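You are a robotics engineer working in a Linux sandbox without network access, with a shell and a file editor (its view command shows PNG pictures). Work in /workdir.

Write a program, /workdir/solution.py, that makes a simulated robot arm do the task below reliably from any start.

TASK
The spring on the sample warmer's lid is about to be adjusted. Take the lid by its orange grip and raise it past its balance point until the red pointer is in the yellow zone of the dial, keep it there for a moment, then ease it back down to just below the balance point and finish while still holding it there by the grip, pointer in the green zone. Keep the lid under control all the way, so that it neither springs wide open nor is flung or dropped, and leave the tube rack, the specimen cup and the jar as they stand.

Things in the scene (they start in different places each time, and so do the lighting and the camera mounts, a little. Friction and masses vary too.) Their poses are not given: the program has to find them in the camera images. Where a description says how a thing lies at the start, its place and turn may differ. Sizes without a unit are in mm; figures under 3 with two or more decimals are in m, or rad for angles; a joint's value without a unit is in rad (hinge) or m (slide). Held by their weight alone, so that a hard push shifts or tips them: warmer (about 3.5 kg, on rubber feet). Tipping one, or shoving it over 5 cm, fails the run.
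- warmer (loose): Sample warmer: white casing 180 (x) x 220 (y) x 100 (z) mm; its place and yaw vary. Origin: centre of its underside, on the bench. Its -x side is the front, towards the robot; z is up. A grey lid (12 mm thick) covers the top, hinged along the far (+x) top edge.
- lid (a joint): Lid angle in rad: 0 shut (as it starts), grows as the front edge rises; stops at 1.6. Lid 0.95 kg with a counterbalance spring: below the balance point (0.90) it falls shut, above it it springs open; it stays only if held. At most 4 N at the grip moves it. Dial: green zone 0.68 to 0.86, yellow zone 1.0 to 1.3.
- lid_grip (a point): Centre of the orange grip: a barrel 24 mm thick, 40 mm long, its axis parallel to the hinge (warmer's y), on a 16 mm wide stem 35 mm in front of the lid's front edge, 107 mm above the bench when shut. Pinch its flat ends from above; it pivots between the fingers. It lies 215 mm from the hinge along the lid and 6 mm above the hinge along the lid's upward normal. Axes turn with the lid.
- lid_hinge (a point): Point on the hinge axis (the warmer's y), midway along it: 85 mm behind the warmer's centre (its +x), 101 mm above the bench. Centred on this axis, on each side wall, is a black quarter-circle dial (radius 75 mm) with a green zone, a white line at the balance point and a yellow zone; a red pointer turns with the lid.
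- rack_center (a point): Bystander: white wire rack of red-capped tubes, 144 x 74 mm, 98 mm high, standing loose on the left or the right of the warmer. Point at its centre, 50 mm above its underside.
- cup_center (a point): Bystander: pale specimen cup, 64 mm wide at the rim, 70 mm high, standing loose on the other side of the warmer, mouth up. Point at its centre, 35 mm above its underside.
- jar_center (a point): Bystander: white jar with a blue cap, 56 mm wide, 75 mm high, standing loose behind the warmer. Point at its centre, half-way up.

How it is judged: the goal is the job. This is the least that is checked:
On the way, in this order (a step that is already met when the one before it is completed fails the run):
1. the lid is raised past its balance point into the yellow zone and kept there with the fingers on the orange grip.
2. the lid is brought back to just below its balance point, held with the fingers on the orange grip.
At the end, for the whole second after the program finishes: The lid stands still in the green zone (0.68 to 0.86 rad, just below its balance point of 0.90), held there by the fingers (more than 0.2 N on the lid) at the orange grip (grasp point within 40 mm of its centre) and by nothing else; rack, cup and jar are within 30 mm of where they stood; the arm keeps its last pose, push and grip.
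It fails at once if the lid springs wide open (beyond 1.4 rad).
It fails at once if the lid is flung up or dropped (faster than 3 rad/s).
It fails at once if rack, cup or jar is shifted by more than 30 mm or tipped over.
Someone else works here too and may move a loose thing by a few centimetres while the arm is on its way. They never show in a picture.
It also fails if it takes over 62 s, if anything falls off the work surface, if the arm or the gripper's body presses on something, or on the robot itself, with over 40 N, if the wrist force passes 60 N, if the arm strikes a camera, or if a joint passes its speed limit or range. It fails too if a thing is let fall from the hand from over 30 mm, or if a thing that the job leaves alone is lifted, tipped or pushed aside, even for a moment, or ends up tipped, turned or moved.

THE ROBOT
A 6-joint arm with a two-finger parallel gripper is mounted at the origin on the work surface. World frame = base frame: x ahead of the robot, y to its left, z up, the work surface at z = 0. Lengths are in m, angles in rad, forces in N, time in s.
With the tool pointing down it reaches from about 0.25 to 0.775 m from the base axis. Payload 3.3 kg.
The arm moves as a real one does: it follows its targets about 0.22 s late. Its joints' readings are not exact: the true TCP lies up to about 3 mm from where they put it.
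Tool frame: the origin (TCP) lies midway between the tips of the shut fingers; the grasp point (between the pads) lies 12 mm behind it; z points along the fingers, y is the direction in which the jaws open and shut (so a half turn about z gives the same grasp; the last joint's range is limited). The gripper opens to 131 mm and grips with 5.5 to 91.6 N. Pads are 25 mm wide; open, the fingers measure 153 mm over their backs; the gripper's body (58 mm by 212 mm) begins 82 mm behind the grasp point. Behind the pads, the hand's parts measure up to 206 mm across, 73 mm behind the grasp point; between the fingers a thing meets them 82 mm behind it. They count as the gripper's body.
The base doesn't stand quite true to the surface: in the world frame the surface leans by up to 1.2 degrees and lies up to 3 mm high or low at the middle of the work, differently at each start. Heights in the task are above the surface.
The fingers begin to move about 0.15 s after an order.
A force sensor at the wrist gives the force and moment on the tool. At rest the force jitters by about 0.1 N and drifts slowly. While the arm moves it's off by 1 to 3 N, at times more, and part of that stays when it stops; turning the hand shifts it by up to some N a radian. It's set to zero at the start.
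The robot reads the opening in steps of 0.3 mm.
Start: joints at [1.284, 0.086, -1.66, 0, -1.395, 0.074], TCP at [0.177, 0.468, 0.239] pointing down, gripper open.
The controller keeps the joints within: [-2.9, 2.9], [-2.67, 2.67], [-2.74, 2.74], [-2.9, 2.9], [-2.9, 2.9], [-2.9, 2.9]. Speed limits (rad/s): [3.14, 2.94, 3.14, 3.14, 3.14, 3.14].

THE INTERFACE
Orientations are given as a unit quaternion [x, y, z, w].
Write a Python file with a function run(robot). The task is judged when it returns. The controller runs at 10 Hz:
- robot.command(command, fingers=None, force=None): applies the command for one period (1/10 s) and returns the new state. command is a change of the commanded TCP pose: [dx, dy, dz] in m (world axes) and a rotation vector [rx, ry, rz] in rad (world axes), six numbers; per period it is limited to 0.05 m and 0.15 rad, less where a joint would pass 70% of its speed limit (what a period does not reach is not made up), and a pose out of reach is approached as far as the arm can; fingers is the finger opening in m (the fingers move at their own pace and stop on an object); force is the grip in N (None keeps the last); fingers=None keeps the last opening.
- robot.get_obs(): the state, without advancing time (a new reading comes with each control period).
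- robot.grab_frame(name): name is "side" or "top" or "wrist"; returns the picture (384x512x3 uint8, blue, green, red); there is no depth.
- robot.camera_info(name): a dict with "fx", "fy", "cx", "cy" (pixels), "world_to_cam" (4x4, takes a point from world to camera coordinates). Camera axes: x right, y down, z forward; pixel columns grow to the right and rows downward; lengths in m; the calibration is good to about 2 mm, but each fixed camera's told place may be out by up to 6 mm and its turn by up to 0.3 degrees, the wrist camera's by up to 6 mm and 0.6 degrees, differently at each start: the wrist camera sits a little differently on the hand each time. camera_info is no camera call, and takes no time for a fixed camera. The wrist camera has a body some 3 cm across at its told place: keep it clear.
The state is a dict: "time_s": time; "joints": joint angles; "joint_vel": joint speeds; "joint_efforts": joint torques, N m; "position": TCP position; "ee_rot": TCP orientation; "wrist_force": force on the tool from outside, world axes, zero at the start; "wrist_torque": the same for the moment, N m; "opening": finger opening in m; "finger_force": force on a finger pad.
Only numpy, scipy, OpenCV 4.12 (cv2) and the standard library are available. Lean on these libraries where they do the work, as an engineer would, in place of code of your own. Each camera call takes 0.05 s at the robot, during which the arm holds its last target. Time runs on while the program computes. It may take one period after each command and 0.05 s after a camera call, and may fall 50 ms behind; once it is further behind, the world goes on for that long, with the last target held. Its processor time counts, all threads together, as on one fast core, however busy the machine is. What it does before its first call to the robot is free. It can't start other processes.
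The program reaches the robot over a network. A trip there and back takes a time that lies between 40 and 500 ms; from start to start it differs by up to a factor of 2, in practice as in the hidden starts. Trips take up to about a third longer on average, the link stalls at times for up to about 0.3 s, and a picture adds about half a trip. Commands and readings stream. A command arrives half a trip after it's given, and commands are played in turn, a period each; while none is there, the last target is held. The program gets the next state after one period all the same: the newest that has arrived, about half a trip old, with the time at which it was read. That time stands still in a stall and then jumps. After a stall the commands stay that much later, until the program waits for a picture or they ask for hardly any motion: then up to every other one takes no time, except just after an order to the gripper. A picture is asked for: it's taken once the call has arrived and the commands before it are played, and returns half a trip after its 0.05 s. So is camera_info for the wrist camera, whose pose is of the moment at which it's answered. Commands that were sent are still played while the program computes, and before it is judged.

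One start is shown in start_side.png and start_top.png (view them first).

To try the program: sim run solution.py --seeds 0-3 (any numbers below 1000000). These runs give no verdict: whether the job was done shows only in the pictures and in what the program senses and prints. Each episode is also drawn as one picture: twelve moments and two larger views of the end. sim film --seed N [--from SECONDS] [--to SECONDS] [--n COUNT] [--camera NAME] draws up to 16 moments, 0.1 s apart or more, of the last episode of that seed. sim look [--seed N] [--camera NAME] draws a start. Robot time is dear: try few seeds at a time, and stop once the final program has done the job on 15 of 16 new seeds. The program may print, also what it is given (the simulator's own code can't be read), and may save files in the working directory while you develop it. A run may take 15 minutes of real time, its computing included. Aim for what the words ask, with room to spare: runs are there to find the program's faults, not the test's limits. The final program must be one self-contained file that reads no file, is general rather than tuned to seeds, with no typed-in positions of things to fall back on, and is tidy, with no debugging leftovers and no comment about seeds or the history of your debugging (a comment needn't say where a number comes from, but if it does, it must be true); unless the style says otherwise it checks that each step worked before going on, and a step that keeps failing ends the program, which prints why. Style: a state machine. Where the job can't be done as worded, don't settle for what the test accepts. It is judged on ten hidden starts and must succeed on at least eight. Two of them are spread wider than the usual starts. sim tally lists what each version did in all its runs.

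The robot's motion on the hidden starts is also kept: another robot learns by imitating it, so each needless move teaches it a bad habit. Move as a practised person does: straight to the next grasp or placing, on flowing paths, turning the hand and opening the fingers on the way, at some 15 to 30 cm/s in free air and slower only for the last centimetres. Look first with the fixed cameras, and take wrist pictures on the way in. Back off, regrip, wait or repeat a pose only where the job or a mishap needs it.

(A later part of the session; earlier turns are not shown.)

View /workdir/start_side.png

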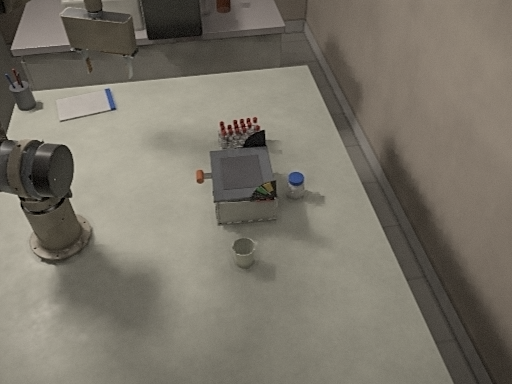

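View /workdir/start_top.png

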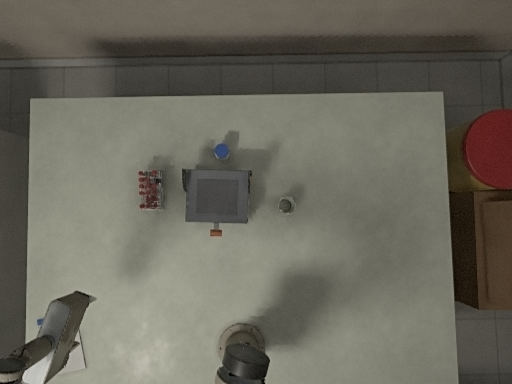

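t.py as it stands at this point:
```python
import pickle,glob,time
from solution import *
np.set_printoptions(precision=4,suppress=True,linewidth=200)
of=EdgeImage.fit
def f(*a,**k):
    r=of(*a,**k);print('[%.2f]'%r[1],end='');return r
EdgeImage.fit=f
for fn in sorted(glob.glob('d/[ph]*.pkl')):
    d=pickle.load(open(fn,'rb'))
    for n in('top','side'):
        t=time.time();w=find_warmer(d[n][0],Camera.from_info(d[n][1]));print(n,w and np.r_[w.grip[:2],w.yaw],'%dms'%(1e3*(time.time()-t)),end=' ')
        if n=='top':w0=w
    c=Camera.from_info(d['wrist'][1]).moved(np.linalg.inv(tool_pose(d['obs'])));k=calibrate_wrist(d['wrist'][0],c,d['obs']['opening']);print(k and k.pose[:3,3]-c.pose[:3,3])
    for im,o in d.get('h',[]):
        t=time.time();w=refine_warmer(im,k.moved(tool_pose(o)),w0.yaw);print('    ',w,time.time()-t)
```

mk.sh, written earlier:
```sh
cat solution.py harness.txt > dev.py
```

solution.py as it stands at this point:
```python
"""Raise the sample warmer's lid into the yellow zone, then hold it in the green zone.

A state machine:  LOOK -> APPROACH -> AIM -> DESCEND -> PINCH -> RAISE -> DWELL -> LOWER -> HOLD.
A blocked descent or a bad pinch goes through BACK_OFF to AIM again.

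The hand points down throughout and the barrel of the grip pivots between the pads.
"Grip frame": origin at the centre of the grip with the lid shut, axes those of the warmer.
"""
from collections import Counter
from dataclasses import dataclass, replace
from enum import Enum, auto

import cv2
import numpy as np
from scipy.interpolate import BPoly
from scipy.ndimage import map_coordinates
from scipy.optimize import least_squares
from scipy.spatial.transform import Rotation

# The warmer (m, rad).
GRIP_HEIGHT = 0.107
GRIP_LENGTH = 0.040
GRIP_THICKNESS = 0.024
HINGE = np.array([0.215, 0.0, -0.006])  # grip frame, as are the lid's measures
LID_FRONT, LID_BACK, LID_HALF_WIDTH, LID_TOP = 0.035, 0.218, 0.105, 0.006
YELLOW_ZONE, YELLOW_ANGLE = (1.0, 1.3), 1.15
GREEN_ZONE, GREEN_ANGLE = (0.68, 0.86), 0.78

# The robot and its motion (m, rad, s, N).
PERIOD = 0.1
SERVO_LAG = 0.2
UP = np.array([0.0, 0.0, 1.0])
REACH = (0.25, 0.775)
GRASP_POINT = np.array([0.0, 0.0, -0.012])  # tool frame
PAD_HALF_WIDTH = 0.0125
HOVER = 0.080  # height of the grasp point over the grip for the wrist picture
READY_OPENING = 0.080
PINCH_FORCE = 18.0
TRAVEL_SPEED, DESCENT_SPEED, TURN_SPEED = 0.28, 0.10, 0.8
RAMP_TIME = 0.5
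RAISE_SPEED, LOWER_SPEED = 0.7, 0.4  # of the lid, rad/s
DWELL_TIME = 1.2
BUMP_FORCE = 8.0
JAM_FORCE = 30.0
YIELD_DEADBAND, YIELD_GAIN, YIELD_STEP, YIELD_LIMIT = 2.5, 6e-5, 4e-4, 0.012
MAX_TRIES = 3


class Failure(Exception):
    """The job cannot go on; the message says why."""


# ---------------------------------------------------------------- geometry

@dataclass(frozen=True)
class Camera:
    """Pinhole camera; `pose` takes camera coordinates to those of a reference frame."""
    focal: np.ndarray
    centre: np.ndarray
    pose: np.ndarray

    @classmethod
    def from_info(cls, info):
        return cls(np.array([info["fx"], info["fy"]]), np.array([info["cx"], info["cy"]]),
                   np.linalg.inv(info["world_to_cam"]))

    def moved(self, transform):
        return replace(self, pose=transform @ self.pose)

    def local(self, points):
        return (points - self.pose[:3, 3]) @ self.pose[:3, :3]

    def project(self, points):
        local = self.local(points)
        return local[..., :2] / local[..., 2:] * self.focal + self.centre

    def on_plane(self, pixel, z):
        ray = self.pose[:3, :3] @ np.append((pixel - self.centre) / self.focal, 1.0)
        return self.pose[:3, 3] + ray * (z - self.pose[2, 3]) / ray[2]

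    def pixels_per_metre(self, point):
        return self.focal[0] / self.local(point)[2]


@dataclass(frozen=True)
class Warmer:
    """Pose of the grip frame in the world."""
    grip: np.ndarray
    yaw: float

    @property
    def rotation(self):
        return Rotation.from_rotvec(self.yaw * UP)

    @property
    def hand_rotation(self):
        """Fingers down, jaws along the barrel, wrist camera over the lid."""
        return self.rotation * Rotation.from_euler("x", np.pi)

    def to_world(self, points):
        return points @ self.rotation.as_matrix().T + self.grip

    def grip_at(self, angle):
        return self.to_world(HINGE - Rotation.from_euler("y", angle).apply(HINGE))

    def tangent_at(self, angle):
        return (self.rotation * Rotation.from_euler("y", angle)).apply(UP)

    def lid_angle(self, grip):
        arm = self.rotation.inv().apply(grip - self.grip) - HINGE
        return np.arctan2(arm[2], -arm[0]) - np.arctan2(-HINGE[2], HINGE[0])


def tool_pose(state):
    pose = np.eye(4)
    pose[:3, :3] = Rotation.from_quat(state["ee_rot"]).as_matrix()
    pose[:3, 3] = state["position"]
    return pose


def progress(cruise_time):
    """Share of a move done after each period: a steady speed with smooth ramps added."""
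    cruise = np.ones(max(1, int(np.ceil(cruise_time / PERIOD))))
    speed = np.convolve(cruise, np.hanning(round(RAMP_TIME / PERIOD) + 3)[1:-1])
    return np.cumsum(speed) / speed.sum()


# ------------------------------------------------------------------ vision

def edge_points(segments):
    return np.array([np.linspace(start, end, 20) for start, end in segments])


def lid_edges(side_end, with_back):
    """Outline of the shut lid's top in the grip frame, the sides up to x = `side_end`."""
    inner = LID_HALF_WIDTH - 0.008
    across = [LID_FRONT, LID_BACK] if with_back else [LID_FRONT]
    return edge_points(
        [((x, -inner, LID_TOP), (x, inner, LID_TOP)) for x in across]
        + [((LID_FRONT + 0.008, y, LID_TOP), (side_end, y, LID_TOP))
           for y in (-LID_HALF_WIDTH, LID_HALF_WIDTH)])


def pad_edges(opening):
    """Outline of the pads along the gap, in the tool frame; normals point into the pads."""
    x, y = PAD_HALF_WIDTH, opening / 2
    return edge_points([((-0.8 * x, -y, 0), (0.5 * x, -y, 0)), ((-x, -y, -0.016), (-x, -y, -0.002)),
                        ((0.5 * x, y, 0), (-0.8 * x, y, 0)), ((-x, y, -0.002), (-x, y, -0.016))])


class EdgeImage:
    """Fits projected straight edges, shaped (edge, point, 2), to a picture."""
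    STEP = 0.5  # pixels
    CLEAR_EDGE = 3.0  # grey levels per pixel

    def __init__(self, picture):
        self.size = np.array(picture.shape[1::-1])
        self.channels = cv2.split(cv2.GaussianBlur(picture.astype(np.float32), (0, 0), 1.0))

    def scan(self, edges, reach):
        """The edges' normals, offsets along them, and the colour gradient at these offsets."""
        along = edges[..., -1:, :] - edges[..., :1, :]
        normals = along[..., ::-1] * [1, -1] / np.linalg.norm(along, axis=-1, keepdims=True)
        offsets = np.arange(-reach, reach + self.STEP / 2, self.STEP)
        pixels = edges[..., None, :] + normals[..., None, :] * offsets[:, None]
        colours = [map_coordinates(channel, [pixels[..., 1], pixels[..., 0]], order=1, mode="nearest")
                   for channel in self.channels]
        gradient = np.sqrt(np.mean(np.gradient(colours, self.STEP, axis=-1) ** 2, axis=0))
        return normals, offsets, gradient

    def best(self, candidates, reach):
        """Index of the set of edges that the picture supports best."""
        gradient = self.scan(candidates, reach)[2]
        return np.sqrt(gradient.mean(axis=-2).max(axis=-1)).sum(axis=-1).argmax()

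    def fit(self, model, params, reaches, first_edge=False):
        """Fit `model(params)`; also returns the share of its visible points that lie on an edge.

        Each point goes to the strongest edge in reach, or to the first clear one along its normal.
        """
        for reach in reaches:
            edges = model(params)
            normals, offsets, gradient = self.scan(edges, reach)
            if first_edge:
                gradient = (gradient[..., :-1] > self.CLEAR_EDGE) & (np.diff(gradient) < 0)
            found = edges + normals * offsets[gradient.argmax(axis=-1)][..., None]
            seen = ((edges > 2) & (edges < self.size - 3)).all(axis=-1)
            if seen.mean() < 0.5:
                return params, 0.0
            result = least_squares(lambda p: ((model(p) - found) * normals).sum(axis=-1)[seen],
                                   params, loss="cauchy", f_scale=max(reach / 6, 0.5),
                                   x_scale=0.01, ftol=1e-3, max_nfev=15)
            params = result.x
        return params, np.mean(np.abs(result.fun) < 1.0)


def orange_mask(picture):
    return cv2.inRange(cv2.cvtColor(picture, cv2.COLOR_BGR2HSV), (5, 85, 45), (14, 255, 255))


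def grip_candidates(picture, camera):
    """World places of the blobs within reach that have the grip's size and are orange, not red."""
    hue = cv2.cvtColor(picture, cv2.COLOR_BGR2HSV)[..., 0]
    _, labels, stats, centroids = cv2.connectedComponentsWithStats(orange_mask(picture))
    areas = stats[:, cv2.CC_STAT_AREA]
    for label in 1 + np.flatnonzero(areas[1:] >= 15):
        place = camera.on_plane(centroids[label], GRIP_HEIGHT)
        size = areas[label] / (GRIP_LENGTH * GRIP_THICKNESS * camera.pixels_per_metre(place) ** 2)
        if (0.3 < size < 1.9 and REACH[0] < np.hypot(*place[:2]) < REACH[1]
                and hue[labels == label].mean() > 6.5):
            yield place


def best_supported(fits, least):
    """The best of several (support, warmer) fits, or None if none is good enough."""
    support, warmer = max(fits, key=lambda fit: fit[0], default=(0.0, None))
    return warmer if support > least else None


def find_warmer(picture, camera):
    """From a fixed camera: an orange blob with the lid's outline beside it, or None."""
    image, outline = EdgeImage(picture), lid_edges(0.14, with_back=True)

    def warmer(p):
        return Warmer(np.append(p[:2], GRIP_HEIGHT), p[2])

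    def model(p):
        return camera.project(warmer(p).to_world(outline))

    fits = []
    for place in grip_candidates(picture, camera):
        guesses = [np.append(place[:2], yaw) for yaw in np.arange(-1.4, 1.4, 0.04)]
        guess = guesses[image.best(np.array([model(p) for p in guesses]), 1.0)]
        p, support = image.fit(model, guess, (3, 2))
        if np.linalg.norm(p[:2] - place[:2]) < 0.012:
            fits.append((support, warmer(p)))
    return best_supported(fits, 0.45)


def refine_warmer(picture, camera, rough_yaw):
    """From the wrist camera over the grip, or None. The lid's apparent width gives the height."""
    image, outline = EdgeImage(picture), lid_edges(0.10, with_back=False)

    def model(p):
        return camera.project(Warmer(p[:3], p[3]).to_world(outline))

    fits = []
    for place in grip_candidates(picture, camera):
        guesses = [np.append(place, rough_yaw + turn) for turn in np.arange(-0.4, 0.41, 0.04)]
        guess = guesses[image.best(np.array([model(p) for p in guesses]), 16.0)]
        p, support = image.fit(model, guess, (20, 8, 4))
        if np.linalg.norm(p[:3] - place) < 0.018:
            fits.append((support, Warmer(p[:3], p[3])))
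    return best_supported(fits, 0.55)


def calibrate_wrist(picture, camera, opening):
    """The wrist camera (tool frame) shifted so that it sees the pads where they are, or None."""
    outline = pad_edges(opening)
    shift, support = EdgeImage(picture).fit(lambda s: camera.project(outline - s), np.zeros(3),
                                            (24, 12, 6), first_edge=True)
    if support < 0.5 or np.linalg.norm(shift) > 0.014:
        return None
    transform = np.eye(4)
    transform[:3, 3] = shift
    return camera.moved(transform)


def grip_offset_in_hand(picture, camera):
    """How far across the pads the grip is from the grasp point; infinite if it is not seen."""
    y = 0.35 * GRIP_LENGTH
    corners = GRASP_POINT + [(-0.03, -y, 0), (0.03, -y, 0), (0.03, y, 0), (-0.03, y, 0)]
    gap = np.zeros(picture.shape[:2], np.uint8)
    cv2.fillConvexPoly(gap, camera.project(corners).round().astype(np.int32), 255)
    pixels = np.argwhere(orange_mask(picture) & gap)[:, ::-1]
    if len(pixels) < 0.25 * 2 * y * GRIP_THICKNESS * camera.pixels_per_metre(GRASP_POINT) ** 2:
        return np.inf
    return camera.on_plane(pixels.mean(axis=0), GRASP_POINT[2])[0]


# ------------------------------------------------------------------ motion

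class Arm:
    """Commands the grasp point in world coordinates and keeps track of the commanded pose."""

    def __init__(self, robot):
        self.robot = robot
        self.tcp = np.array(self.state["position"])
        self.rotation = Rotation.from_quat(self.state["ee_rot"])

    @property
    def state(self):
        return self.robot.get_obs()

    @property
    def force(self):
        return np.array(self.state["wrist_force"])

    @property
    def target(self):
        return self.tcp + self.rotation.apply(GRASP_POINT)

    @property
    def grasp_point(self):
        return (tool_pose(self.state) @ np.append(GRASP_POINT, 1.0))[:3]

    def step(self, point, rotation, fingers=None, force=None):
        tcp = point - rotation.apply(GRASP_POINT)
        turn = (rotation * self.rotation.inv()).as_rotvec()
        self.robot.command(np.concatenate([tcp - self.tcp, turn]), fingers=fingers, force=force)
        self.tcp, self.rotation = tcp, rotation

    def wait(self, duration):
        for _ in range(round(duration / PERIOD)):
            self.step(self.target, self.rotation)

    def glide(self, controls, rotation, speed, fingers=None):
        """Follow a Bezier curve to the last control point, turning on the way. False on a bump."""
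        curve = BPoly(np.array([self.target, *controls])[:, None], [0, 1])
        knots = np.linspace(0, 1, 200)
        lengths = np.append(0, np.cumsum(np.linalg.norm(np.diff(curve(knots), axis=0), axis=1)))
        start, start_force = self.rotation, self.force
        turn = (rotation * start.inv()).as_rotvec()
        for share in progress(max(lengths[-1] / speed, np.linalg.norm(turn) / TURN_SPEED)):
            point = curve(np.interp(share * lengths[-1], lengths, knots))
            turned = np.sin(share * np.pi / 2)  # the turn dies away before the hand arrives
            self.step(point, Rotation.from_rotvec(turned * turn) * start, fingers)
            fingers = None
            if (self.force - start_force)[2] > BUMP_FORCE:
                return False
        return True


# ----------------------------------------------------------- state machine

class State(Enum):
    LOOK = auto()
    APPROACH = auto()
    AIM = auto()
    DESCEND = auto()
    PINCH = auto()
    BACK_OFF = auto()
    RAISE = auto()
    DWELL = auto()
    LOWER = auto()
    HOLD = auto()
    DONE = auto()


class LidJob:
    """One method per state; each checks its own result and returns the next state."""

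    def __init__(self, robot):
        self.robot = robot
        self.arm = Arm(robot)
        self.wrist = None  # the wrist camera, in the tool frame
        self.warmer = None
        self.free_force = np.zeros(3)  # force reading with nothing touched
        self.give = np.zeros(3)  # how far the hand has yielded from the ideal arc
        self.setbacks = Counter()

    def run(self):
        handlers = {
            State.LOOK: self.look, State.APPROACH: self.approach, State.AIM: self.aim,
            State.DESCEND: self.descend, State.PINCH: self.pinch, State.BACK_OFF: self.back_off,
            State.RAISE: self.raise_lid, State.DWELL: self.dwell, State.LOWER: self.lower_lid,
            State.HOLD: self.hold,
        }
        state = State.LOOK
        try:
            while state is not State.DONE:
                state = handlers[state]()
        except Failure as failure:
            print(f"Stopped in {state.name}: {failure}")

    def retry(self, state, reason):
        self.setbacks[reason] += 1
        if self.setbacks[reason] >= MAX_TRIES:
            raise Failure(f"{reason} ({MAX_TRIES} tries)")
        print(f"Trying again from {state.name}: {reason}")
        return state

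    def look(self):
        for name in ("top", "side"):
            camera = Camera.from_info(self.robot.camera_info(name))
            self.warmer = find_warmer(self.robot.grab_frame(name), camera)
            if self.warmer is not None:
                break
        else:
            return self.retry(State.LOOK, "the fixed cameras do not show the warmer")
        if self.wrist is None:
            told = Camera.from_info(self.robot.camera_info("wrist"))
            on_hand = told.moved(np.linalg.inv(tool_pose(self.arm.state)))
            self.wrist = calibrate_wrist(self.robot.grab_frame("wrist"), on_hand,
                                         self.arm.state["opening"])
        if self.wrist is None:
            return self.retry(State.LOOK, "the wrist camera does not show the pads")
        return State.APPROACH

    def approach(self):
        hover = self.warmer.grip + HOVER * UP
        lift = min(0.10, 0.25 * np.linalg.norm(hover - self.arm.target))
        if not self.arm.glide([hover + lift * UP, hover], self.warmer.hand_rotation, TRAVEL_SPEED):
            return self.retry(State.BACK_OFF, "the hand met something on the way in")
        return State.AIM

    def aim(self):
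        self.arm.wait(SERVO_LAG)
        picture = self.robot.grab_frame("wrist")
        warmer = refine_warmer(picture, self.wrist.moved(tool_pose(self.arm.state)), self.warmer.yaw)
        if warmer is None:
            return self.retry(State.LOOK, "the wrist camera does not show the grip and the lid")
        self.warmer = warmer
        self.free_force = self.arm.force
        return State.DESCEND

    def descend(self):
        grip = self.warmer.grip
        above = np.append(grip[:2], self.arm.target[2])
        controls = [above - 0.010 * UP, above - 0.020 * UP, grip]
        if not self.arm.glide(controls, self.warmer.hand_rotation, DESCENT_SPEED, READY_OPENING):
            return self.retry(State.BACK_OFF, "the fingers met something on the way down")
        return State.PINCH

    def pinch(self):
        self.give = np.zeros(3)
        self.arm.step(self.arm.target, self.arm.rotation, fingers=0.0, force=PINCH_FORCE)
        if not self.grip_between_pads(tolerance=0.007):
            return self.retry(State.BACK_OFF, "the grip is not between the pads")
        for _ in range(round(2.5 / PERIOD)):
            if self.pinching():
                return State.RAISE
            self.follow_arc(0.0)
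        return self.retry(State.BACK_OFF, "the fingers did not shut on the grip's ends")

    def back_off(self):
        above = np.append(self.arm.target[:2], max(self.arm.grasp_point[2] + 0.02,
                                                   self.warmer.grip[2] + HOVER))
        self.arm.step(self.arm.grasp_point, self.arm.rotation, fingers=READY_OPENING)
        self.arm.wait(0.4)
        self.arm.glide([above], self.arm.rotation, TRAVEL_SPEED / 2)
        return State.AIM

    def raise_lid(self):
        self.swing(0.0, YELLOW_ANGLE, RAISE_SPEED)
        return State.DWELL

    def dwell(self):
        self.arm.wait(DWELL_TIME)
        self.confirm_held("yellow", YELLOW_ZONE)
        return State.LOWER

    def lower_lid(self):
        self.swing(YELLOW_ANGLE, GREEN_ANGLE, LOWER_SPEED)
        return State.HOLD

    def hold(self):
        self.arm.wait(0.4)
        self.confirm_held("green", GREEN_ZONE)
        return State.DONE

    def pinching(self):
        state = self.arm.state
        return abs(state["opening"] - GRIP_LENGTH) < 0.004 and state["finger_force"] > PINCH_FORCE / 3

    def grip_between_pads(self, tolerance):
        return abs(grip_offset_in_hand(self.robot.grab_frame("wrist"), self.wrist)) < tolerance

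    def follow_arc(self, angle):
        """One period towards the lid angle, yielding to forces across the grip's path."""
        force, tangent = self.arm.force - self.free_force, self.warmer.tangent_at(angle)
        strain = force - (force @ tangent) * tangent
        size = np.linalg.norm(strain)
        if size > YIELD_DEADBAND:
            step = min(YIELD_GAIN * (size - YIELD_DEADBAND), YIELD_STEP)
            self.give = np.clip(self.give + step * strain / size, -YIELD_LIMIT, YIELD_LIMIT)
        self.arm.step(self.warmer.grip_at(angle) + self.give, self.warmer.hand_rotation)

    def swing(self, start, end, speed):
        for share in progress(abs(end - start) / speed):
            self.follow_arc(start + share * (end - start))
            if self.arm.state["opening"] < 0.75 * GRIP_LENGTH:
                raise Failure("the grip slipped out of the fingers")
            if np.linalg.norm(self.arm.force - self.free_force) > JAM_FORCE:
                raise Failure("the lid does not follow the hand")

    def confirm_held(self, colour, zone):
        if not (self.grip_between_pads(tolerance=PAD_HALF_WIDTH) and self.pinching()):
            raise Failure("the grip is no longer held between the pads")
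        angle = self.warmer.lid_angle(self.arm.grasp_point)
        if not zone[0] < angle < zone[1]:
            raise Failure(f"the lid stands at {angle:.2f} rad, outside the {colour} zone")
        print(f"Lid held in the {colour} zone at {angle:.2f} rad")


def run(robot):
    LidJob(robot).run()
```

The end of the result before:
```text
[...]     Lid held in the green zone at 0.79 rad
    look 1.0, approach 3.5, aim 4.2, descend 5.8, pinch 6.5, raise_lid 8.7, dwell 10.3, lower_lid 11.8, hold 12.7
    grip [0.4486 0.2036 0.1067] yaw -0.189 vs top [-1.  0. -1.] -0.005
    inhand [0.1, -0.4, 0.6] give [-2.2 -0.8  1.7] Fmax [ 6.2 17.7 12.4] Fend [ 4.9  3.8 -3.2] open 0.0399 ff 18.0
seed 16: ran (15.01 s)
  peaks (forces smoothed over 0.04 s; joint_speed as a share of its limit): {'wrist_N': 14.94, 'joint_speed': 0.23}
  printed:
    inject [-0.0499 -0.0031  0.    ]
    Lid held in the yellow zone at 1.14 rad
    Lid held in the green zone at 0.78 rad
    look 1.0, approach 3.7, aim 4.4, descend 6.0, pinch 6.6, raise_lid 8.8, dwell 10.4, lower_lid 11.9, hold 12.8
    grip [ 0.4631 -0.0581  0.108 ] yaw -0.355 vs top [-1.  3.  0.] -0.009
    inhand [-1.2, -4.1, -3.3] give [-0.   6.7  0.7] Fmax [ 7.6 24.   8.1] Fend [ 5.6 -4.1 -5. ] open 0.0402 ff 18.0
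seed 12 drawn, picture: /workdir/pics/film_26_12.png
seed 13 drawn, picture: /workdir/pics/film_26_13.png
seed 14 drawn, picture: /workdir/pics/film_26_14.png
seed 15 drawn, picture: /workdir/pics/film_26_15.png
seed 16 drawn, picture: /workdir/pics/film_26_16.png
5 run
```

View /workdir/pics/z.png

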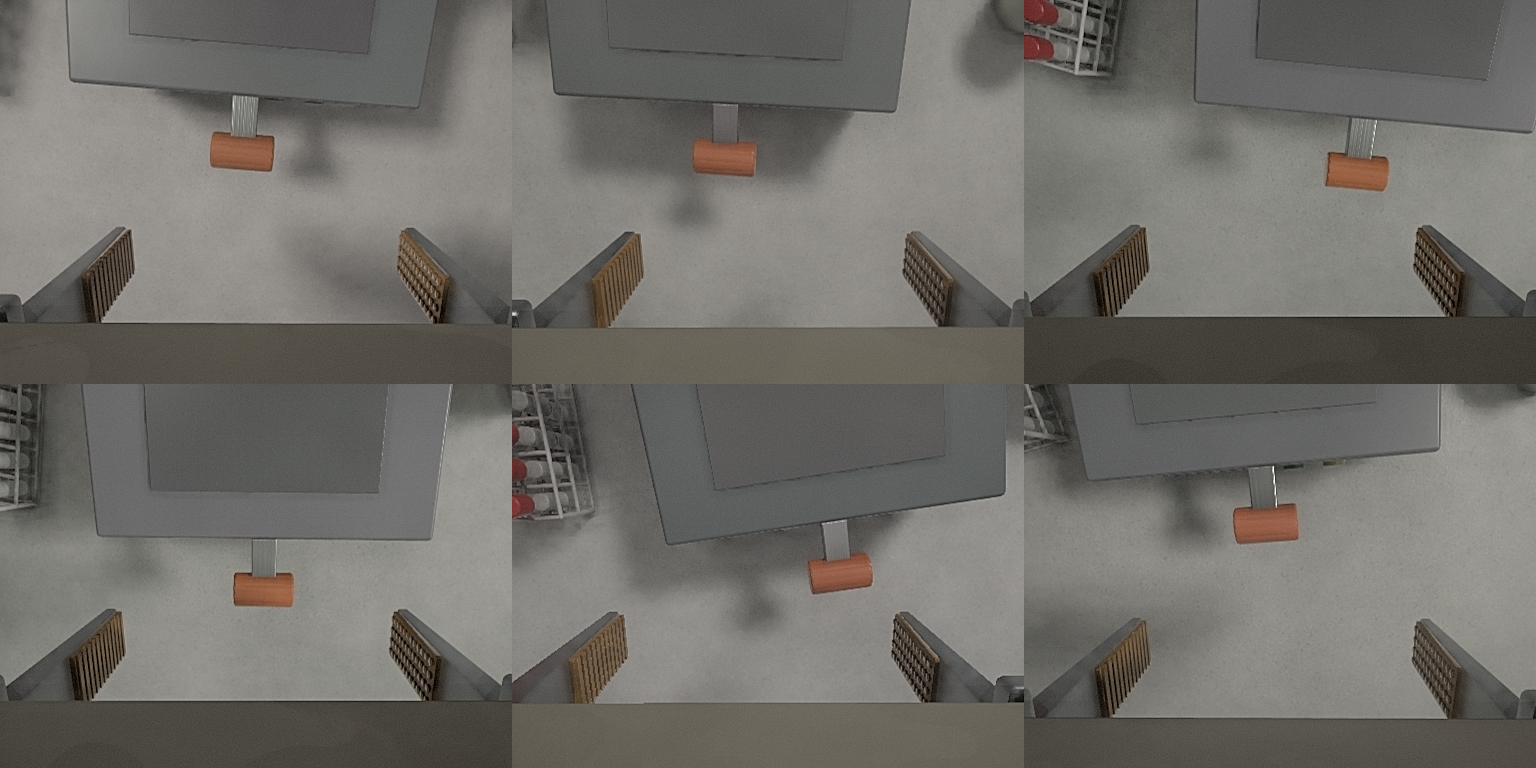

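```bash
cd /workdir; python3 - <<'E'
import pickle,glob,numpy as np
from solution import *
np.set_printoptions(precision=3,suppress=True,linewidth=250)
DD=[pickle.load(open(f,'rb')) for f in sorted(glob.glob('d/r*.pkl'))]
L=[l[2] for d in DD for l in d['L']]
q=np.array([o['joints'] for o in L]);p=np.array([o['position'] for o in L]);r=p[:,0]*np.cos(q[:,0])+p[:,1]*np.sin(q[:,0])
a=-q[:,1];b=-q[:,1]+q[:,2]
A=np.c_[np.ones(len(a)),np.exp(1j*a),np.exp(1j*b)];x,res,*_=np.linalg.lstsq(A,r+1j*p[:,2]);print(x,res)
for z in(.1,.29):print(z,x[0].real+np.sqrt((abs(x[1])+abs(x[2]))**2-(z-x[0].imag)**2))
np.set_printoptions(precision=1)
for d in DD[-5:]:
    w=Warmer(*d['W'][-1]);print('%.3f'%w.yaw)
    if abs(w.yaw+.355)<.01 or abs(w.yaw-.04)<.01:
      for st,c,o,g in d['L']:
        if st in('pinch','raise_lid','lower_lid','dwell','hold'):print(st[:4],'%.1f'%o['time_s'],w.rotation.inv().apply(o['position']-w.grip)*1e3,w.rotation.inv().apply(o['wrist_force']),w.rotation.inv().apply(o['wrist_torque']),'%.1f'%(o['opening']*1e3),w.rotation.inv().apply(g)*1e3)
E
```

```text
[ 0.001-0.065j -0.   +0.389j  0.002+0.472j] [0.001]
0.1 0.8463188874537915
0.29 0.785693903817121
0.345
-0.056
0.040
pinc 7.0 [0.1 0.1 4.2] [0.5 0.9 0.1] [-0. -0. -0.] 80.1 [0. 0. 0.]
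pinc 7.5 [  0.3   0.2 -11.1] [-0.9  4.1  0.1] [0.6 0.1 0.1] 39.9 [0. 0. 0.]
rais 7.7 [  0.3   0.2 -11.2] [-1.3  1.6  1.5] [0.1 0.1 0.1] 39.9 [-0.   0.1  0. ]
rais 7.8 [  0.3   0.2 -11.2] [-1.4  1.6  2.1] [0.1 0.1 0.1] 39.9 [-0.   0.1  0. ]
rais 7.8 [  0.3   0.2 -11.3] [-1.4  1.6  2.6] [0.2 0.1 0.1] 39.9 [-0.   0.1  0. ]
rais 7.9 [  0.3   0.2 -11.3] [-1.3  1.6  2.7] [0.2 0.1 0.1] 39.9 [-0.   0.1  0. ]
rais 8.1 [  0.3   0.2 -11.3] [-1.3  1.6  2.7] [0.2 0.1 0.1] 39.9 [-0.   0.1  0. ]
rais 8.2 [  0.3   0.2 -11.3] [3.7 3.9 1.5] [ 0.7 -1.   0.1] 39.9 [-0.   0.1  0. ]
rais 8.2 [ 0.3  0.2 -8.7] [ 7.8  5.6 -3.9] [ 0.8 -1.5 -0.2] 39.9 [ 0.1  0.2 -0. ]
rais 8.3 [ 0.4  0.2 -2.6] [ 5.2  5.2 -3.7] [ 0.9 -1.  -0. ] 39.9 [ 0.4  0.4 -0.2]
rais 8.4 [1.2 0.3 8.5] [ 2.6  5.8 -3. ] [ 0.9 -0.4 -0. ] 39.9 [ 0.7  0.6 -0.3]
rais 8.5 [ 3.   0.5 21.8] [-0.7  6.2 -3. ] [ 0.9  0.2 -0. ] 39.9 [ 0.8  0.8 -0.4]
rais 8.7 [ 6.   0.6 36. ] [-3.6  5.7 -2.1] [ 0.9  0.9 -0. ] 39.9 [ 0.9  1.  -0.4]
rais 8.8 [10.3  0.8 50.4] [-6.4  5.8 -0.8] [ 0.8  1.6 -0. ] 39.9 [ 0.9  1.2 -0.4]
rais 8.8 [15.1  0.9 62.9] [-8.7  4.8 -0.1] [ 0.6  1.9 -0. ] 39.9 [ 0.7  1.4 -0.3]
rais 8.9 [21.8  1.2 77.6] [-7.7  0.9  1. ] [-0.   1.7 -0. ] 39.9 [ 0.6  1.6 -0.1]
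rais 9.0 [27.3  1.3 87.8] [-7.8  1.3  2.1] [-0.1  1.8 -0. ] 39.9 [0.5 1.6 0. ]
rais 9.1 [ 35.7   1.5 101.2] [-8.6  0.8  2.6] [-0.1  2.1 -0.1] 39.9 [0.3 1.7 0.2]
rais 9.2 [ 45.8   1.7 114.9] [-8.9 -0.3  3.9] [-0.4  2.  -0.1] 39.9 [0.2 1.7 0.4]
rais 9.3 [ 54.6   1.9 125.2] [-8.6 -0.6  4.5] [-0.6  1.9 -0. ] 39.9 [0.1 1.7 0.6]
rais 9.4 [ 65.8   2.1 136.7] [-7.7 -1.4  4.9] [-0.6  1.7 -0.1] 39.9 [-0.1  1.6  0.9]
rais 9.5 [ 75.9   2.2 145.8] [-6.7 -1.5  5.2] [-0.6  1.6 -0.1] 39.9 [-0.2  1.6  1.2]
rais 9.7 [ 88.6   2.4 155.8] [-5.7 -0.6  5.2] [-0.6  1.3 -0.1] 39.9 [-0.3  1.5  1.4]
rais 9.8 [100.4   2.6 163.9] [-4.1 -0.9  5.1] [-0.6  1.1 -0.1] 39.9 [-0.4  1.5  1.7]
dwel 9.8 [111.4   2.7 170.4] [-3.7 -0.3  4.4] [-0.5  0.9 -0.1] 39.9 [-0.4  1.5  1.7]
dwel 10.0 [120.8   2.8 175.3] [-1.9  0.9  3.1] [-0.3  0.6 -0.1] 39.9 [-0.4  1.5  1.7]
dwel 10.1 [126.2   2.8 178.1] [ 0.3  1.3 -0.7] [ 0.   0.2 -0.1] 39.9 [-0.4  1.5  1.7]
dwel 10.2 [129.6   2.8 179.7] [ 1.8  3.3 -5.3] [ 0.3 -0.3 -0.1] 39.9 [-0.4  1.5  1.7]
dwel 10.2 [130.6   2.8 180.2] [ 3.1  4.  -8.1] [ 0.5 -0.5 -0.1] 39.9 [-0.4  1.5  1.7]
dwel 10.3 [131.6   2.7 180.7] [  4.2   4.5 -10.9] [ 0.6 -0.7 -0.1] 39.9 [-0.4  1.5  1.7]
dwel 10.4 [131.8   2.7 180.8] [  4.2   4.6 -11.2] [ 0.6 -0.8 -0.1] 39.9 [-0.4  1.5  1.7]
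dwel 10.5 [131.8   2.7 180.8] [  4.2   4.5 -11.3] [ 0.6 -0.8 -0.2] 39.9 [-0.4  1.5  1.7]
dwel 10.7 [131.9   2.7 180.8] [  4.3   4.6 -11.4] [ 0.6 -0.7 -0.2] 39.9 [-0.4  1.5  1.7]
dwel 10.8 [131.9   2.7 180.8] [  4.3   4.6 -11.4] [ 0.6 -0.8 -0.2] 39.9 [-0.4  1.5  1.7]
dwel 10.8 [131.9   2.7 180.8] [  4.3   4.5 -11.4] [ 0.6 -0.8 -0.2] 39.9 [-0.4  1.5  1.7]
dwel 10.9 [131.9   2.7 180.8] [  4.3   4.6 -11.3] [ 0.7 -0.8 -0.2] 39.9 [-0.4  1.5  1.7]
lowe 11.5 [131.9   2.7 180.8] [  4.2   4.5 -11.4] [ 0.6 -0.7 -0.2] 39.9 [-0.3  1.6  1.3]
lowe 11.6 [131.9   2.7 180.8] [  4.2   4.5 -11.4] [ 0.7 -0.8 -0.2] 39.9 [-0.1  1.7  1. ]
lowe 11.7 [131.9   2.7 180.8] [  4.2   4.6 -11.5] [ 0.7 -0.8 -0.2] 39.9 [0.1 1.8 0.6]
lowe 11.8 [131.9   2.7 180.8] [  4.2   4.6 -11.4] [ 0.7 -0.8 -0.2] 39.9 [0.2 2.  0.3]
lowe 11.9 [131.9   2.7 180.8] [  4.2   4.6 -11.5] [ 0.6 -0.8 -0.2] 39.9 [ 0.4  2.1 -0. ]
lowe 12.0 [131.6   2.7 180.6] [ 1.9  6.9 -3.9] [ 1.2 -0.2 -0.1] 39.9 [ 0.6  2.2 -0.4]
lowe 12.1 [129.5   2.1 179.7] [ 0.1 13.1  2.5] [ 2.9 -0.2  0.3] 39.9 [ 0.7  2.5 -0.5]
lowe 12.2 [126.2   2.2 178.1] [ 0.3 13.2  3.7] [ 2.7 -0.3  0.3] 39.9 [ 0.7  2.9 -0.5]
lowe 12.3 [121.5   2.2 175.8] [-0.3 13.6  4.1] [ 2.7 -0.1  0.2] 39.9 [ 0.6  3.3 -0.4]
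lowe 12.4 [117.3   2.3 173.5] [-1.5 13.4  5.4] [2.7 0.1 0.2] 39.9 [ 0.6  3.7 -0.4]
lowe 12.5 [109.2   2.3 168.9] [-2.1 11.4  6.4] [2.2 0.2 0.2] 39.9 [ 0.5  4.1 -0.3]
lowe 12.6 [103.2   2.3 165.1] [-2.5  9.9  5.7] [1.8 0.2 0.2] 39.9 [ 0.4  4.4 -0.1]
lowe 12.7 [ 96.5   2.3 160.7] [-1.8  7.3  3.8] [1.3 0.1 0.2] 39.9 [0.2 4.8 0. ]
lowe 12.8 [ 91.    2.3 156.7] [-1.1  5.   3. ] [ 0.8 -0.   0.2] 39.9 [0.1 5.1 0.1]
lowe 12.9 [ 85.3   2.2 152.3] [-1.3  3.2  3.6] [0.5 0.  0.2] 39.9 [0.1 5.2 0.2]
hold 13.0 [ 78.9   2.2 147.1] [ 1.5  0.2 -0.6] [-0.2 -0.5  0.2] 39.9 [0.1 5.2 0.2]
hold 13.1 [ 73.3   2.3 142.3] [ 4.9 -4.4 -4.8] [-1.1 -1.4  0.2] 39.9 [0.1 5.2 0.2]
hold 13.2 [ 71.1   2.3 140.3] [ 6.3 -5.6 -6.3] [-1.3 -1.6  0.2] 39.9 [0.1 5.2 0.2]
hold 13.3 [ 69.1   2.4 138.7] [ 5.9 -5.2 -5.8] [-1.3 -1.6  0.1] 39.9 [0.1 5.2 0.2]
-0.189
-0.355
pinc 6.1 [0.1 0.3 2.7] [-0.9  0.3 -0.2] [-0.  0. -0.] 80.1 [0. 0. 0.]
pinc 6.6 [  0.2   0.6 -11. ] [-3.7 24.  -1.3] [4.5 0.6 0.1] 41.3 [0. 0. 0.]
rais 6.7 [  0.3   0.5 -11.2] [-1.4  2.4  1.5] [0.5 0.1 0.4] 40.2 [-0.1  0.4  0. ]
rais 6.8 [  0.2   0.5 -11.2] [-1.   2.6  2. ] [0.5 0.  0.5] 40.2 [-0.1  0.4  0. ]
rais 6.9 [  0.2   0.5 -11.3] [-0.8  2.6  2.5] [ 0.5 -0.   0.5] 40.2 [-0.1  0.4  0. ]
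rais 7.0 [  0.3   0.4 -11.3] [-1.8  3.2  2.6] [0.7 0.2 0.5] 40.2 [-0.1  0.4  0. ]
rais 7.1 [  0.3   0.4 -11.3] [-1.9  3.3  2.6] [0.7 0.2 0.6] 40.2 [-0.1  0.5  0. ]
rais 7.2 [  0.2   0.4 -11.2] [3.7 5.2 1.4] [ 1.1 -1.   0.6] 40.2 [-0.1  0.5  0. ]
rais 7.3 [ 0.3  0.4 -6.9] [ 7.6  6.3 -4.3] [ 0.9 -1.4  0.2] 40.2 [-0.   0.7 -0. ]
rais 7.4 [0.6 0.5 0.8] [ 5.8  5.3 -3.8] [ 0.7 -1.   0.1] 40.2 [ 0.3  1.  -0.1]
rais 7.5 [ 1.7  0.6 11.9] [ 3.   3.9 -3.6] [ 0.4 -0.6  0.2] 40.2 [ 0.6  1.2 -0.3]
rais 7.6 [ 3.6  0.7 23.5] [ 0.4  4.8 -3. ] [0.6 0.  0.2] 40.2 [ 0.7  1.3 -0.4]
rais 7.7 [ 7.2  0.9 39. ] [-1.6  5.8 -2.8] [0.8 0.7 0.2] 40.2 [ 0.8  1.5 -0.4]
rais 7.8 [11.1  1.  51.2] [-5.5  5.8 -2.1] [0.8 1.2 0.2] 40.2 [ 0.8  1.7 -0.4]
rais 7.9 [16.8  1.3 65.6] [-5.3  5.3 -1.6] [0.6 1.3 0.2] 40.2 [ 0.8  1.9 -0.4]
rais 7.9 [19.7  1.4 71.9] [-5.2  4.5 -1.1] [0.4 1.3 0.2] 40.2 [ 0.7  2.1 -0.3]
rais 8.1 [31.3  1.8 93. ] [-6.2  4.9 -0.5] [0.6 1.5 0.2] 40.2 [ 0.7  2.2 -0.3]
rais 8.2 [ 37.3   2.  102.1] [-6.7  4.7  1.3] [0.6 1.6 0.2] 40.2 [ 0.6  2.4 -0.2]
rais 8.3 [ 47.5   2.3 115.5] [-6.4  3.5  3.1] [0.4 1.6 0.2] 40.2 [ 0.5  2.5 -0. ]
rais 8.4 [ 53.9   2.5 123. ] [-5.   5.3  0.5] [0.7 1.1 0.1] 40.2 [0.4 2.7 0.1]
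rais 8.5 [ 60.5   2.7 130. ] [-4.5  5.5 -0.5] [0.7 1.  0.2] 40.2 [0.4 2.8 0.2]
rais 8.6 [ 70.2   3.  139.4] [-5.   5.6  0.9] [0.7 1.  0.1] 40.2 [0.4 3.  0.3]
rais 8.7 [ 82.1   3.3 149.4] [-3.2  5.8  1. ] [0.7 1.  0.1] 40.2 [0.3 3.2 0.3]
rais 8.8 [ 94.8   3.6 158.7] [-2.7  6.   1.1] [0.8 0.8 0.1] 40.2 [0.3 3.4 0.4]
dwel 8.8 [ 97.8   3.7 160.6] [-2.1  5.8  1.4] [0.8 0.8 0.1] 40.2 [0.3 3.4 0.4]
dwel 9.0 [115.7   4.1 171.1] [-1.8  6.5  1.5] [0.8 0.6 0.1] 40.2 [0.3 3.4 0.4]
dwel 9.1 [121.8   4.3 174.1] [-1.7  6.9  1.3] [0.8 0.6 0.1] 40.2 [0.3 3.4 0.4]
dwel 9.2 [128.5   4.4 177.2] [-1.4  5.4  0.9] [0.7 0.5 0.1] 40.2 [0.3 3.4 0.4]
dwel 9.3 [130.5   4.5 178.1] [-1.   5.4 -0.1] [0.6 0.4 0.1] 40.2 [0.3 3.4 0.4]
dwel 9.4 [131.3   4.5 178.5] [-0.8  5.5 -1.2] [0.6 0.3 0.2] 40.2 [0.3 3.4 0.4]
dwel 9.5 [131.7   4.5 178.6] [-0.6  5.4 -1.7] [0.6 0.3 0.1] 40.2 [0.3 3.4 0.4]
dwel 9.6 [131.9   4.5 178.7] [-0.7  5.3 -1.9] [0.6 0.3 0.1] 40.2 [0.3 3.4 0.4]
dwel 9.7 [131.9   4.5 178.7] [-0.8  5.2 -2. ] [0.6 0.3 0.1] 40.2 [0.3 3.4 0.4]
dwel 9.8 [131.9   4.5 178.7] [-0.7  5.4 -2.2] [0.6 0.3 0.1] 40.2 [0.3 3.4 0.4]
dwel 9.9 [131.9   4.5 178.7] [-0.7  5.3 -2. ] [0.6 0.3 0.1] 40.2 [0.3 3.4 0.4]
dwel 10.0 [131.9   4.5 178.8] [-0.7  5.3 -2.2] [0.6 0.3 0.1] 40.2 [0.3 3.4 0.4]
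lowe 10.5 [131.9   4.5 178.7] [-0.7  5.4 -2.1] [0.6 0.3 0.1] 40.2 [0.3 3.6 0.3]
lowe 10.6 [131.9   4.5 178.7] [-0.6  5.3 -2.1] [0.6 0.3 0.1] 40.2 [0.3 3.8 0.3]
lowe 10.7 [131.9   4.5 178.7] [-0.7  5.4 -2.1] [0.6 0.3 0.1] 40.2 [0.4 4.  0.2]
lowe 10.8 [131.9   4.5 178.8] [-0.6  5.3 -2.1] [0.6 0.3 0.1] 40.2 [0.4 4.1 0.2]
lowe 10.9 [131.9   4.5 178.7] [-0.6  5.4 -2.1] [0.6 0.3 0.1] 40.2 [0.4 4.3 0.1]
lowe 11.0 [131.7   4.5 178.6] [-3.2  6.6  5.2] [0.9 0.9 0.1] 40.2 [0.4 4.5 0.1]
lowe 11.1 [129.3   4.2 177.5] [-2.3 13.   6. ] [2.8 0.3 0.4] 39.9 [0.3 4.8 0.3]
lowe 11.2 [125.6   4.1 175.8] [-1.9 13.3  8.1] [3.  0.1 0.4] 40.2 [0.2 5.1 0.4]
lowe 11.3 [120.8   4.1 173.5] [-1.2 12.2  5.8] [2.8 0.  0.3] 40.2 [0.1 5.5 0.6]
lowe 11.4 [113.1   4.  169.5] [-1.7 10.2  5. ] [2.3 0.  0.3] 40.2 [-0.   5.9  0.7]
lowe 11.5 [106.9   3.9 165.9] [-0.8  8.2  3.9] [ 1.9 -0.1  0.3] 40.2 [-0.1  6.2  0.8]
lowe 11.6 [ 99.5   3.8 161.4] [-0.4  4.4  2. ] [ 1.3 -0.3  0.3] 40.2 [-0.2  6.6  0.9]
lowe 11.7 [ 94.    3.7 157.7] [1.  2.8 0.6] [ 0.9 -0.5  0.3] 40.2 [-0.2  6.7  0.9]
lowe 11.8 [ 87.8   3.6 153.4] [ 4.9 -0.4 -4.3] [ 0.2 -1.3  0.3] 40.2 [-0.2  6.7  0.9]
lowe 11.9 [ 81.9   3.5 149.1] [ 7.5 -2.4 -8.1] [-0.3 -2.   0.2] 40.2 [-0.   6.7  0.7]
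hold 12.0 [ 77.2   3.6 145.6] [ 6.6 -3.4 -6.9] [-0.4 -1.8  0.2] 40.2 [-0.   6.7  0.7]
hold 12.1 [ 71.8   3.8 141.5] [ 6.4 -3.9 -6.6] [-0.5 -1.7  0.2] 40.2 [-0.   6.7  0.7]
hold 12.2 [ 69.1   3.8 139.2] [ 6.  -3.8 -5.7] [-0.6 -1.7  0.3] 40.2 [-0.   6.7  0.7]
hold 12.3 [ 68.    3.8 138.2] [ 5.6 -4.1 -5. ] [-0.6 -1.5  0.3] 40.2 [-0.   6.7  0.7]
```

```bash
cd /workdir; python3 - <<'E'
s=open('solution.py').read()
def rep(a,b):
    global s
    assert s.count(a)==1,a
    s=s.replace(a,b)
rep('GRASP_POINT = np.array([0.0, 0.0, -0.012])  # tool frame','GRASP_POINT = np.array([0.0, 0.0, -0.015])  # tool frame; deep enough for the pads to cover the barrel')
a=s.index('        for reach in reaches:');b=s.index('def orange_mask')
s=s[:a]+'''        params = guess
        for reach in reaches:
            edges = model(params)
            seen = ((edges > 2) & (edges < self.size - 3)).all(axis=-1)
            if seen.mean() < 0.5:
                return params, 0.0
            normals, offsets, gradient = self.scan(edges, reach)
            if first_edge:
                gradient = (gradient[..., :-1] > self.CLEAR_EDGE) & (np.diff(gradient) < 0)
            found = edges + normals * offsets[gradient.argmax(axis=-1)][..., None]

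            def misses(p):
                return ((model(p) - found) * normals).sum(axis=-1)[seen]

            params = least_squares(lambda p: np.append(misses(p), self.PULL_TO_GUESS * (p - guess)),
                                   params, loss="cauchy", f_scale=max(reach / 6, 0.5),
                                   x_scale=0.01, ftol=1e-3, max_nfev=15).x
        return params, np.mean(np.abs(misses(params)) < 1.0)


'''+s[b:]
rep('def fit(self, model, params,','def fit(self, model, guess,')
rep('''# grey levels per pixel
''','''# grey levels per pixel
    PULL_TO_GUESS = 150.0  # pixels per m or rad; settles what the visible edges leave open
''')
open('solution.py','w').write(s)
E
cat > t3.py <<'E'
import pickle,glob
from solution import *
np.set_printoptions(precision=4,suppress=True,linewidth=200)
of=EdgeImage.fit
def f(*a,**k):
    r=of(*a,**k);print('[%.2f]'%r[1],r[0]-a[2],end='');return r
EdgeImage.fit=f
for fn in sorted(glob.glob('d/r*.pkl')):
    d=pickle.load(open(fn,'rb'))
    for st,n,im,o in d['F']:
        if st=='aim':
            w=refine_warmer(im,Camera(**d['wrist']).moved(tool_pose(o)),d['W'][0][1]);print(w and w.grip-d['W'][-1][0],w and round(w.yaw-d['W'][-1][1],4))
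E
python3 t3.py; python3 t.py | grep -c None
sh mk.sh; cp dev.py dev2.py; cat >> dev2.py <<'E'
def hook(j,n):
    if n=='aim' and not hasattr(j,'hk'):
        j.hk=1;e=np.array([-.018,0.,0]);print('inject',e)
        j.warmer=Warmer(j.warmer.grip+j.warmer.rotation.apply(e),j.warmer.yaw)
E
sim run dev2.py --seeds 17;sim run dev.py --seeds 18-20
cat > df.py <<'E'
import pickle,glob,sys,cv2,numpy as np
I=[]
for fn in sorted(glob.glob('d/r*.pkl'))[-int(sys.argv[1]):]:
    d=pickle.load(open(fn,'rb'));a,b=[cv2.cvtColor(d['F'][i][2],cv2.COLOR_BGR2GRAY)[100:270,125:375] for i in(0,-1)]
    I.append(cv2.resize(cv2.convertScaleAbs(np.dstack([a,b,a]),alpha=1.5),None,fx=2,fy=2))
while len(I)%4:I.append(I[0]*0)
cv2.imwrite('pics/df.png',np.vstack([np.hstack(I[i:i+4]) for i in range(0,len(I),4)]))
E
python3 df.py 12
```

View /workdir/pics/df.png

```text
[0.97] [ 0.0014  0.0007 -0.0002  0.0205][ 0.  0. -0.] -0.0005
[0.95] [-0.0005  0.0009 -0.0042 -0.0187][-0.0001 -0.     -0.    ] 0.0002
[0.97] [ 0.0008  0.0005 -0.0019 -0.0015][ 0.     -0.0001 -0.    ] 0.0008
[0.76] [0.0011 0.     0.0003 0.0021][-0.      0.     -0.0001] -0.0011
[0.70] [ 0.0008 -0.0012 -0.0023 -0.0136][ 0.0007  0.0006 -0.0009] -0.0135
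[0.75] [ 0.0001 -0.0005 -0.0001 -0.0106][-0.0004 -0.0006  0.0045] -0.0099
[0.83] [-0.0007 -0.0001 -0.0046 -0.0004][-0. -0.  0.] 0.0004
[0.81] [ 0.0009  0.0016 -0.0004 -0.0044][-0. -0. -0.] 0.0007
[0.82] [ 0.0002 -0.0015  0.001  -0.0086][-0. -0. -0.] 0.0004
0
seed 17: ran (19.84 s)
  peaks (forces smoothed over 0.04 s; joint_speed as a share of its limit): {'wrist_N': 15.78, 'joint_speed': 0.25}
  printed:
    inject [-0.018  0.     0.   ]
    Trying again from BACK_OFF: the grip is not between the pads
    Lid held in the yellow zone at 1.15 rad
    Lid held in the green zone at 0.78 rad
    look 1.1, approach 3.9, aim 4.6, descend 5.9, pinch 6.7, back_off 8.3, aim 9.0, descend 10.4, pinch 11.1, raise_lid 13.3, dwell 15.0, lower_lid 16.5, hold 17.4
    grip [ 0.4093 -0.0979  0.1083] yaw -0.084 vs top [  3. -11.   1.] -0.004
    inhand [16.9, 1.7, -1.8, -1.4] give [ 1.7 -4.5 -1.7] Fmax [ 9.2 10.  14.7] Fend [-3.7  5.4  5.7] open 0.0399 ff 18.0
seed 17 drawn, picture: /workdir/pics/film_27_17.png
1 run
seed 18: ran (14.42 s)
  peaks (forces smoothed over 0.04 s; joint_speed as a share of its limit): {'wrist_N': 15.88, 'joint_speed': 0.2}
  printed:
    Lid held in the yellow zone at 1.15 rad
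    Lid held in the green zone at 0.78 rad
    look 0.9, approach 3.2, aim 3.9, descend 5.3, pinch 6.0, raise_lid 8.3, dwell 9.9, lower_lid 11.4, hold 12.2
    grip [0.4409 0.0896 0.1048] yaw -0.192 vs top [-3. -2. -3.] -0.006
    inhand [-2.8, -5.9, -6.2] give [-0.2  2.4  0.3] Fmax [10.9  8.  14.7] Fend [ 5.1 -7.1 -3.8] open 0.0399 ff 18.0
seed 19: ran (14.46 s)
  peaks (forces smoothed over 0.04 s; joint_speed as a share of its limit): {'wrist_N': 15.4, 'joint_speed': 0.23}
  printed:
    Lid held in the yellow zone at 1.15 rad
    Lid held in the green zone at 0.78 rad
    look 1.0, approach 3.2, aim 3.8, descend 5.2, pinch 5.9, raise_lid 8.1, dwell 9.7, lower_lid 11.2, hold 12.2
    grip [0.3976 0.2048 0.1061] yaw -0.146 vs top [-4. -9. -1.] -0.022
    inhand [-2.2, -5.6, -6.0] give [ 0.2  0.5 -0.6] Fmax [ 9.4  9.6 14.7] Fend [ 3.  -5.9 -1.9] open 0.0399 ff 18.0
seed 20: ran (13.94 s)
  peaks (forces smoothed over 0.04 s; joint_speed as a share of its limit): {'wrist_N': 14.91, 'joint_speed': 0.22}
  printed:
    Lid held in the yellow zone at 1.15 rad
    Lid held in the green zone at 0.78 rad
    look 0.8, approach 3.4, aim 4.0, descend 5.3, pinch 5.9, raise_lid 8.1, dwell 9.7, lower_lid 11.2, hold 11.9
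    grip [ 0.4533 -0.0003  0.1022] yaw 0.097 vs top [-1.  2. -5.] 0.015
    inhand [-1.5, -3.3, -3.8] give [0.1 3.1 0. ] Fmax [ 9.6  8.4 13.8] Fend [ 3.9 -8.2 -1.9] open 0.0399 ff 18.0
seed 18 drawn, picture: /workdir/pics/film_30_18.png
seed 19 drawn, picture: /workdir/pics/film_30_19.png
seed 20 drawn, picture: /workdir/pics/film_30_20.png
3 run
```

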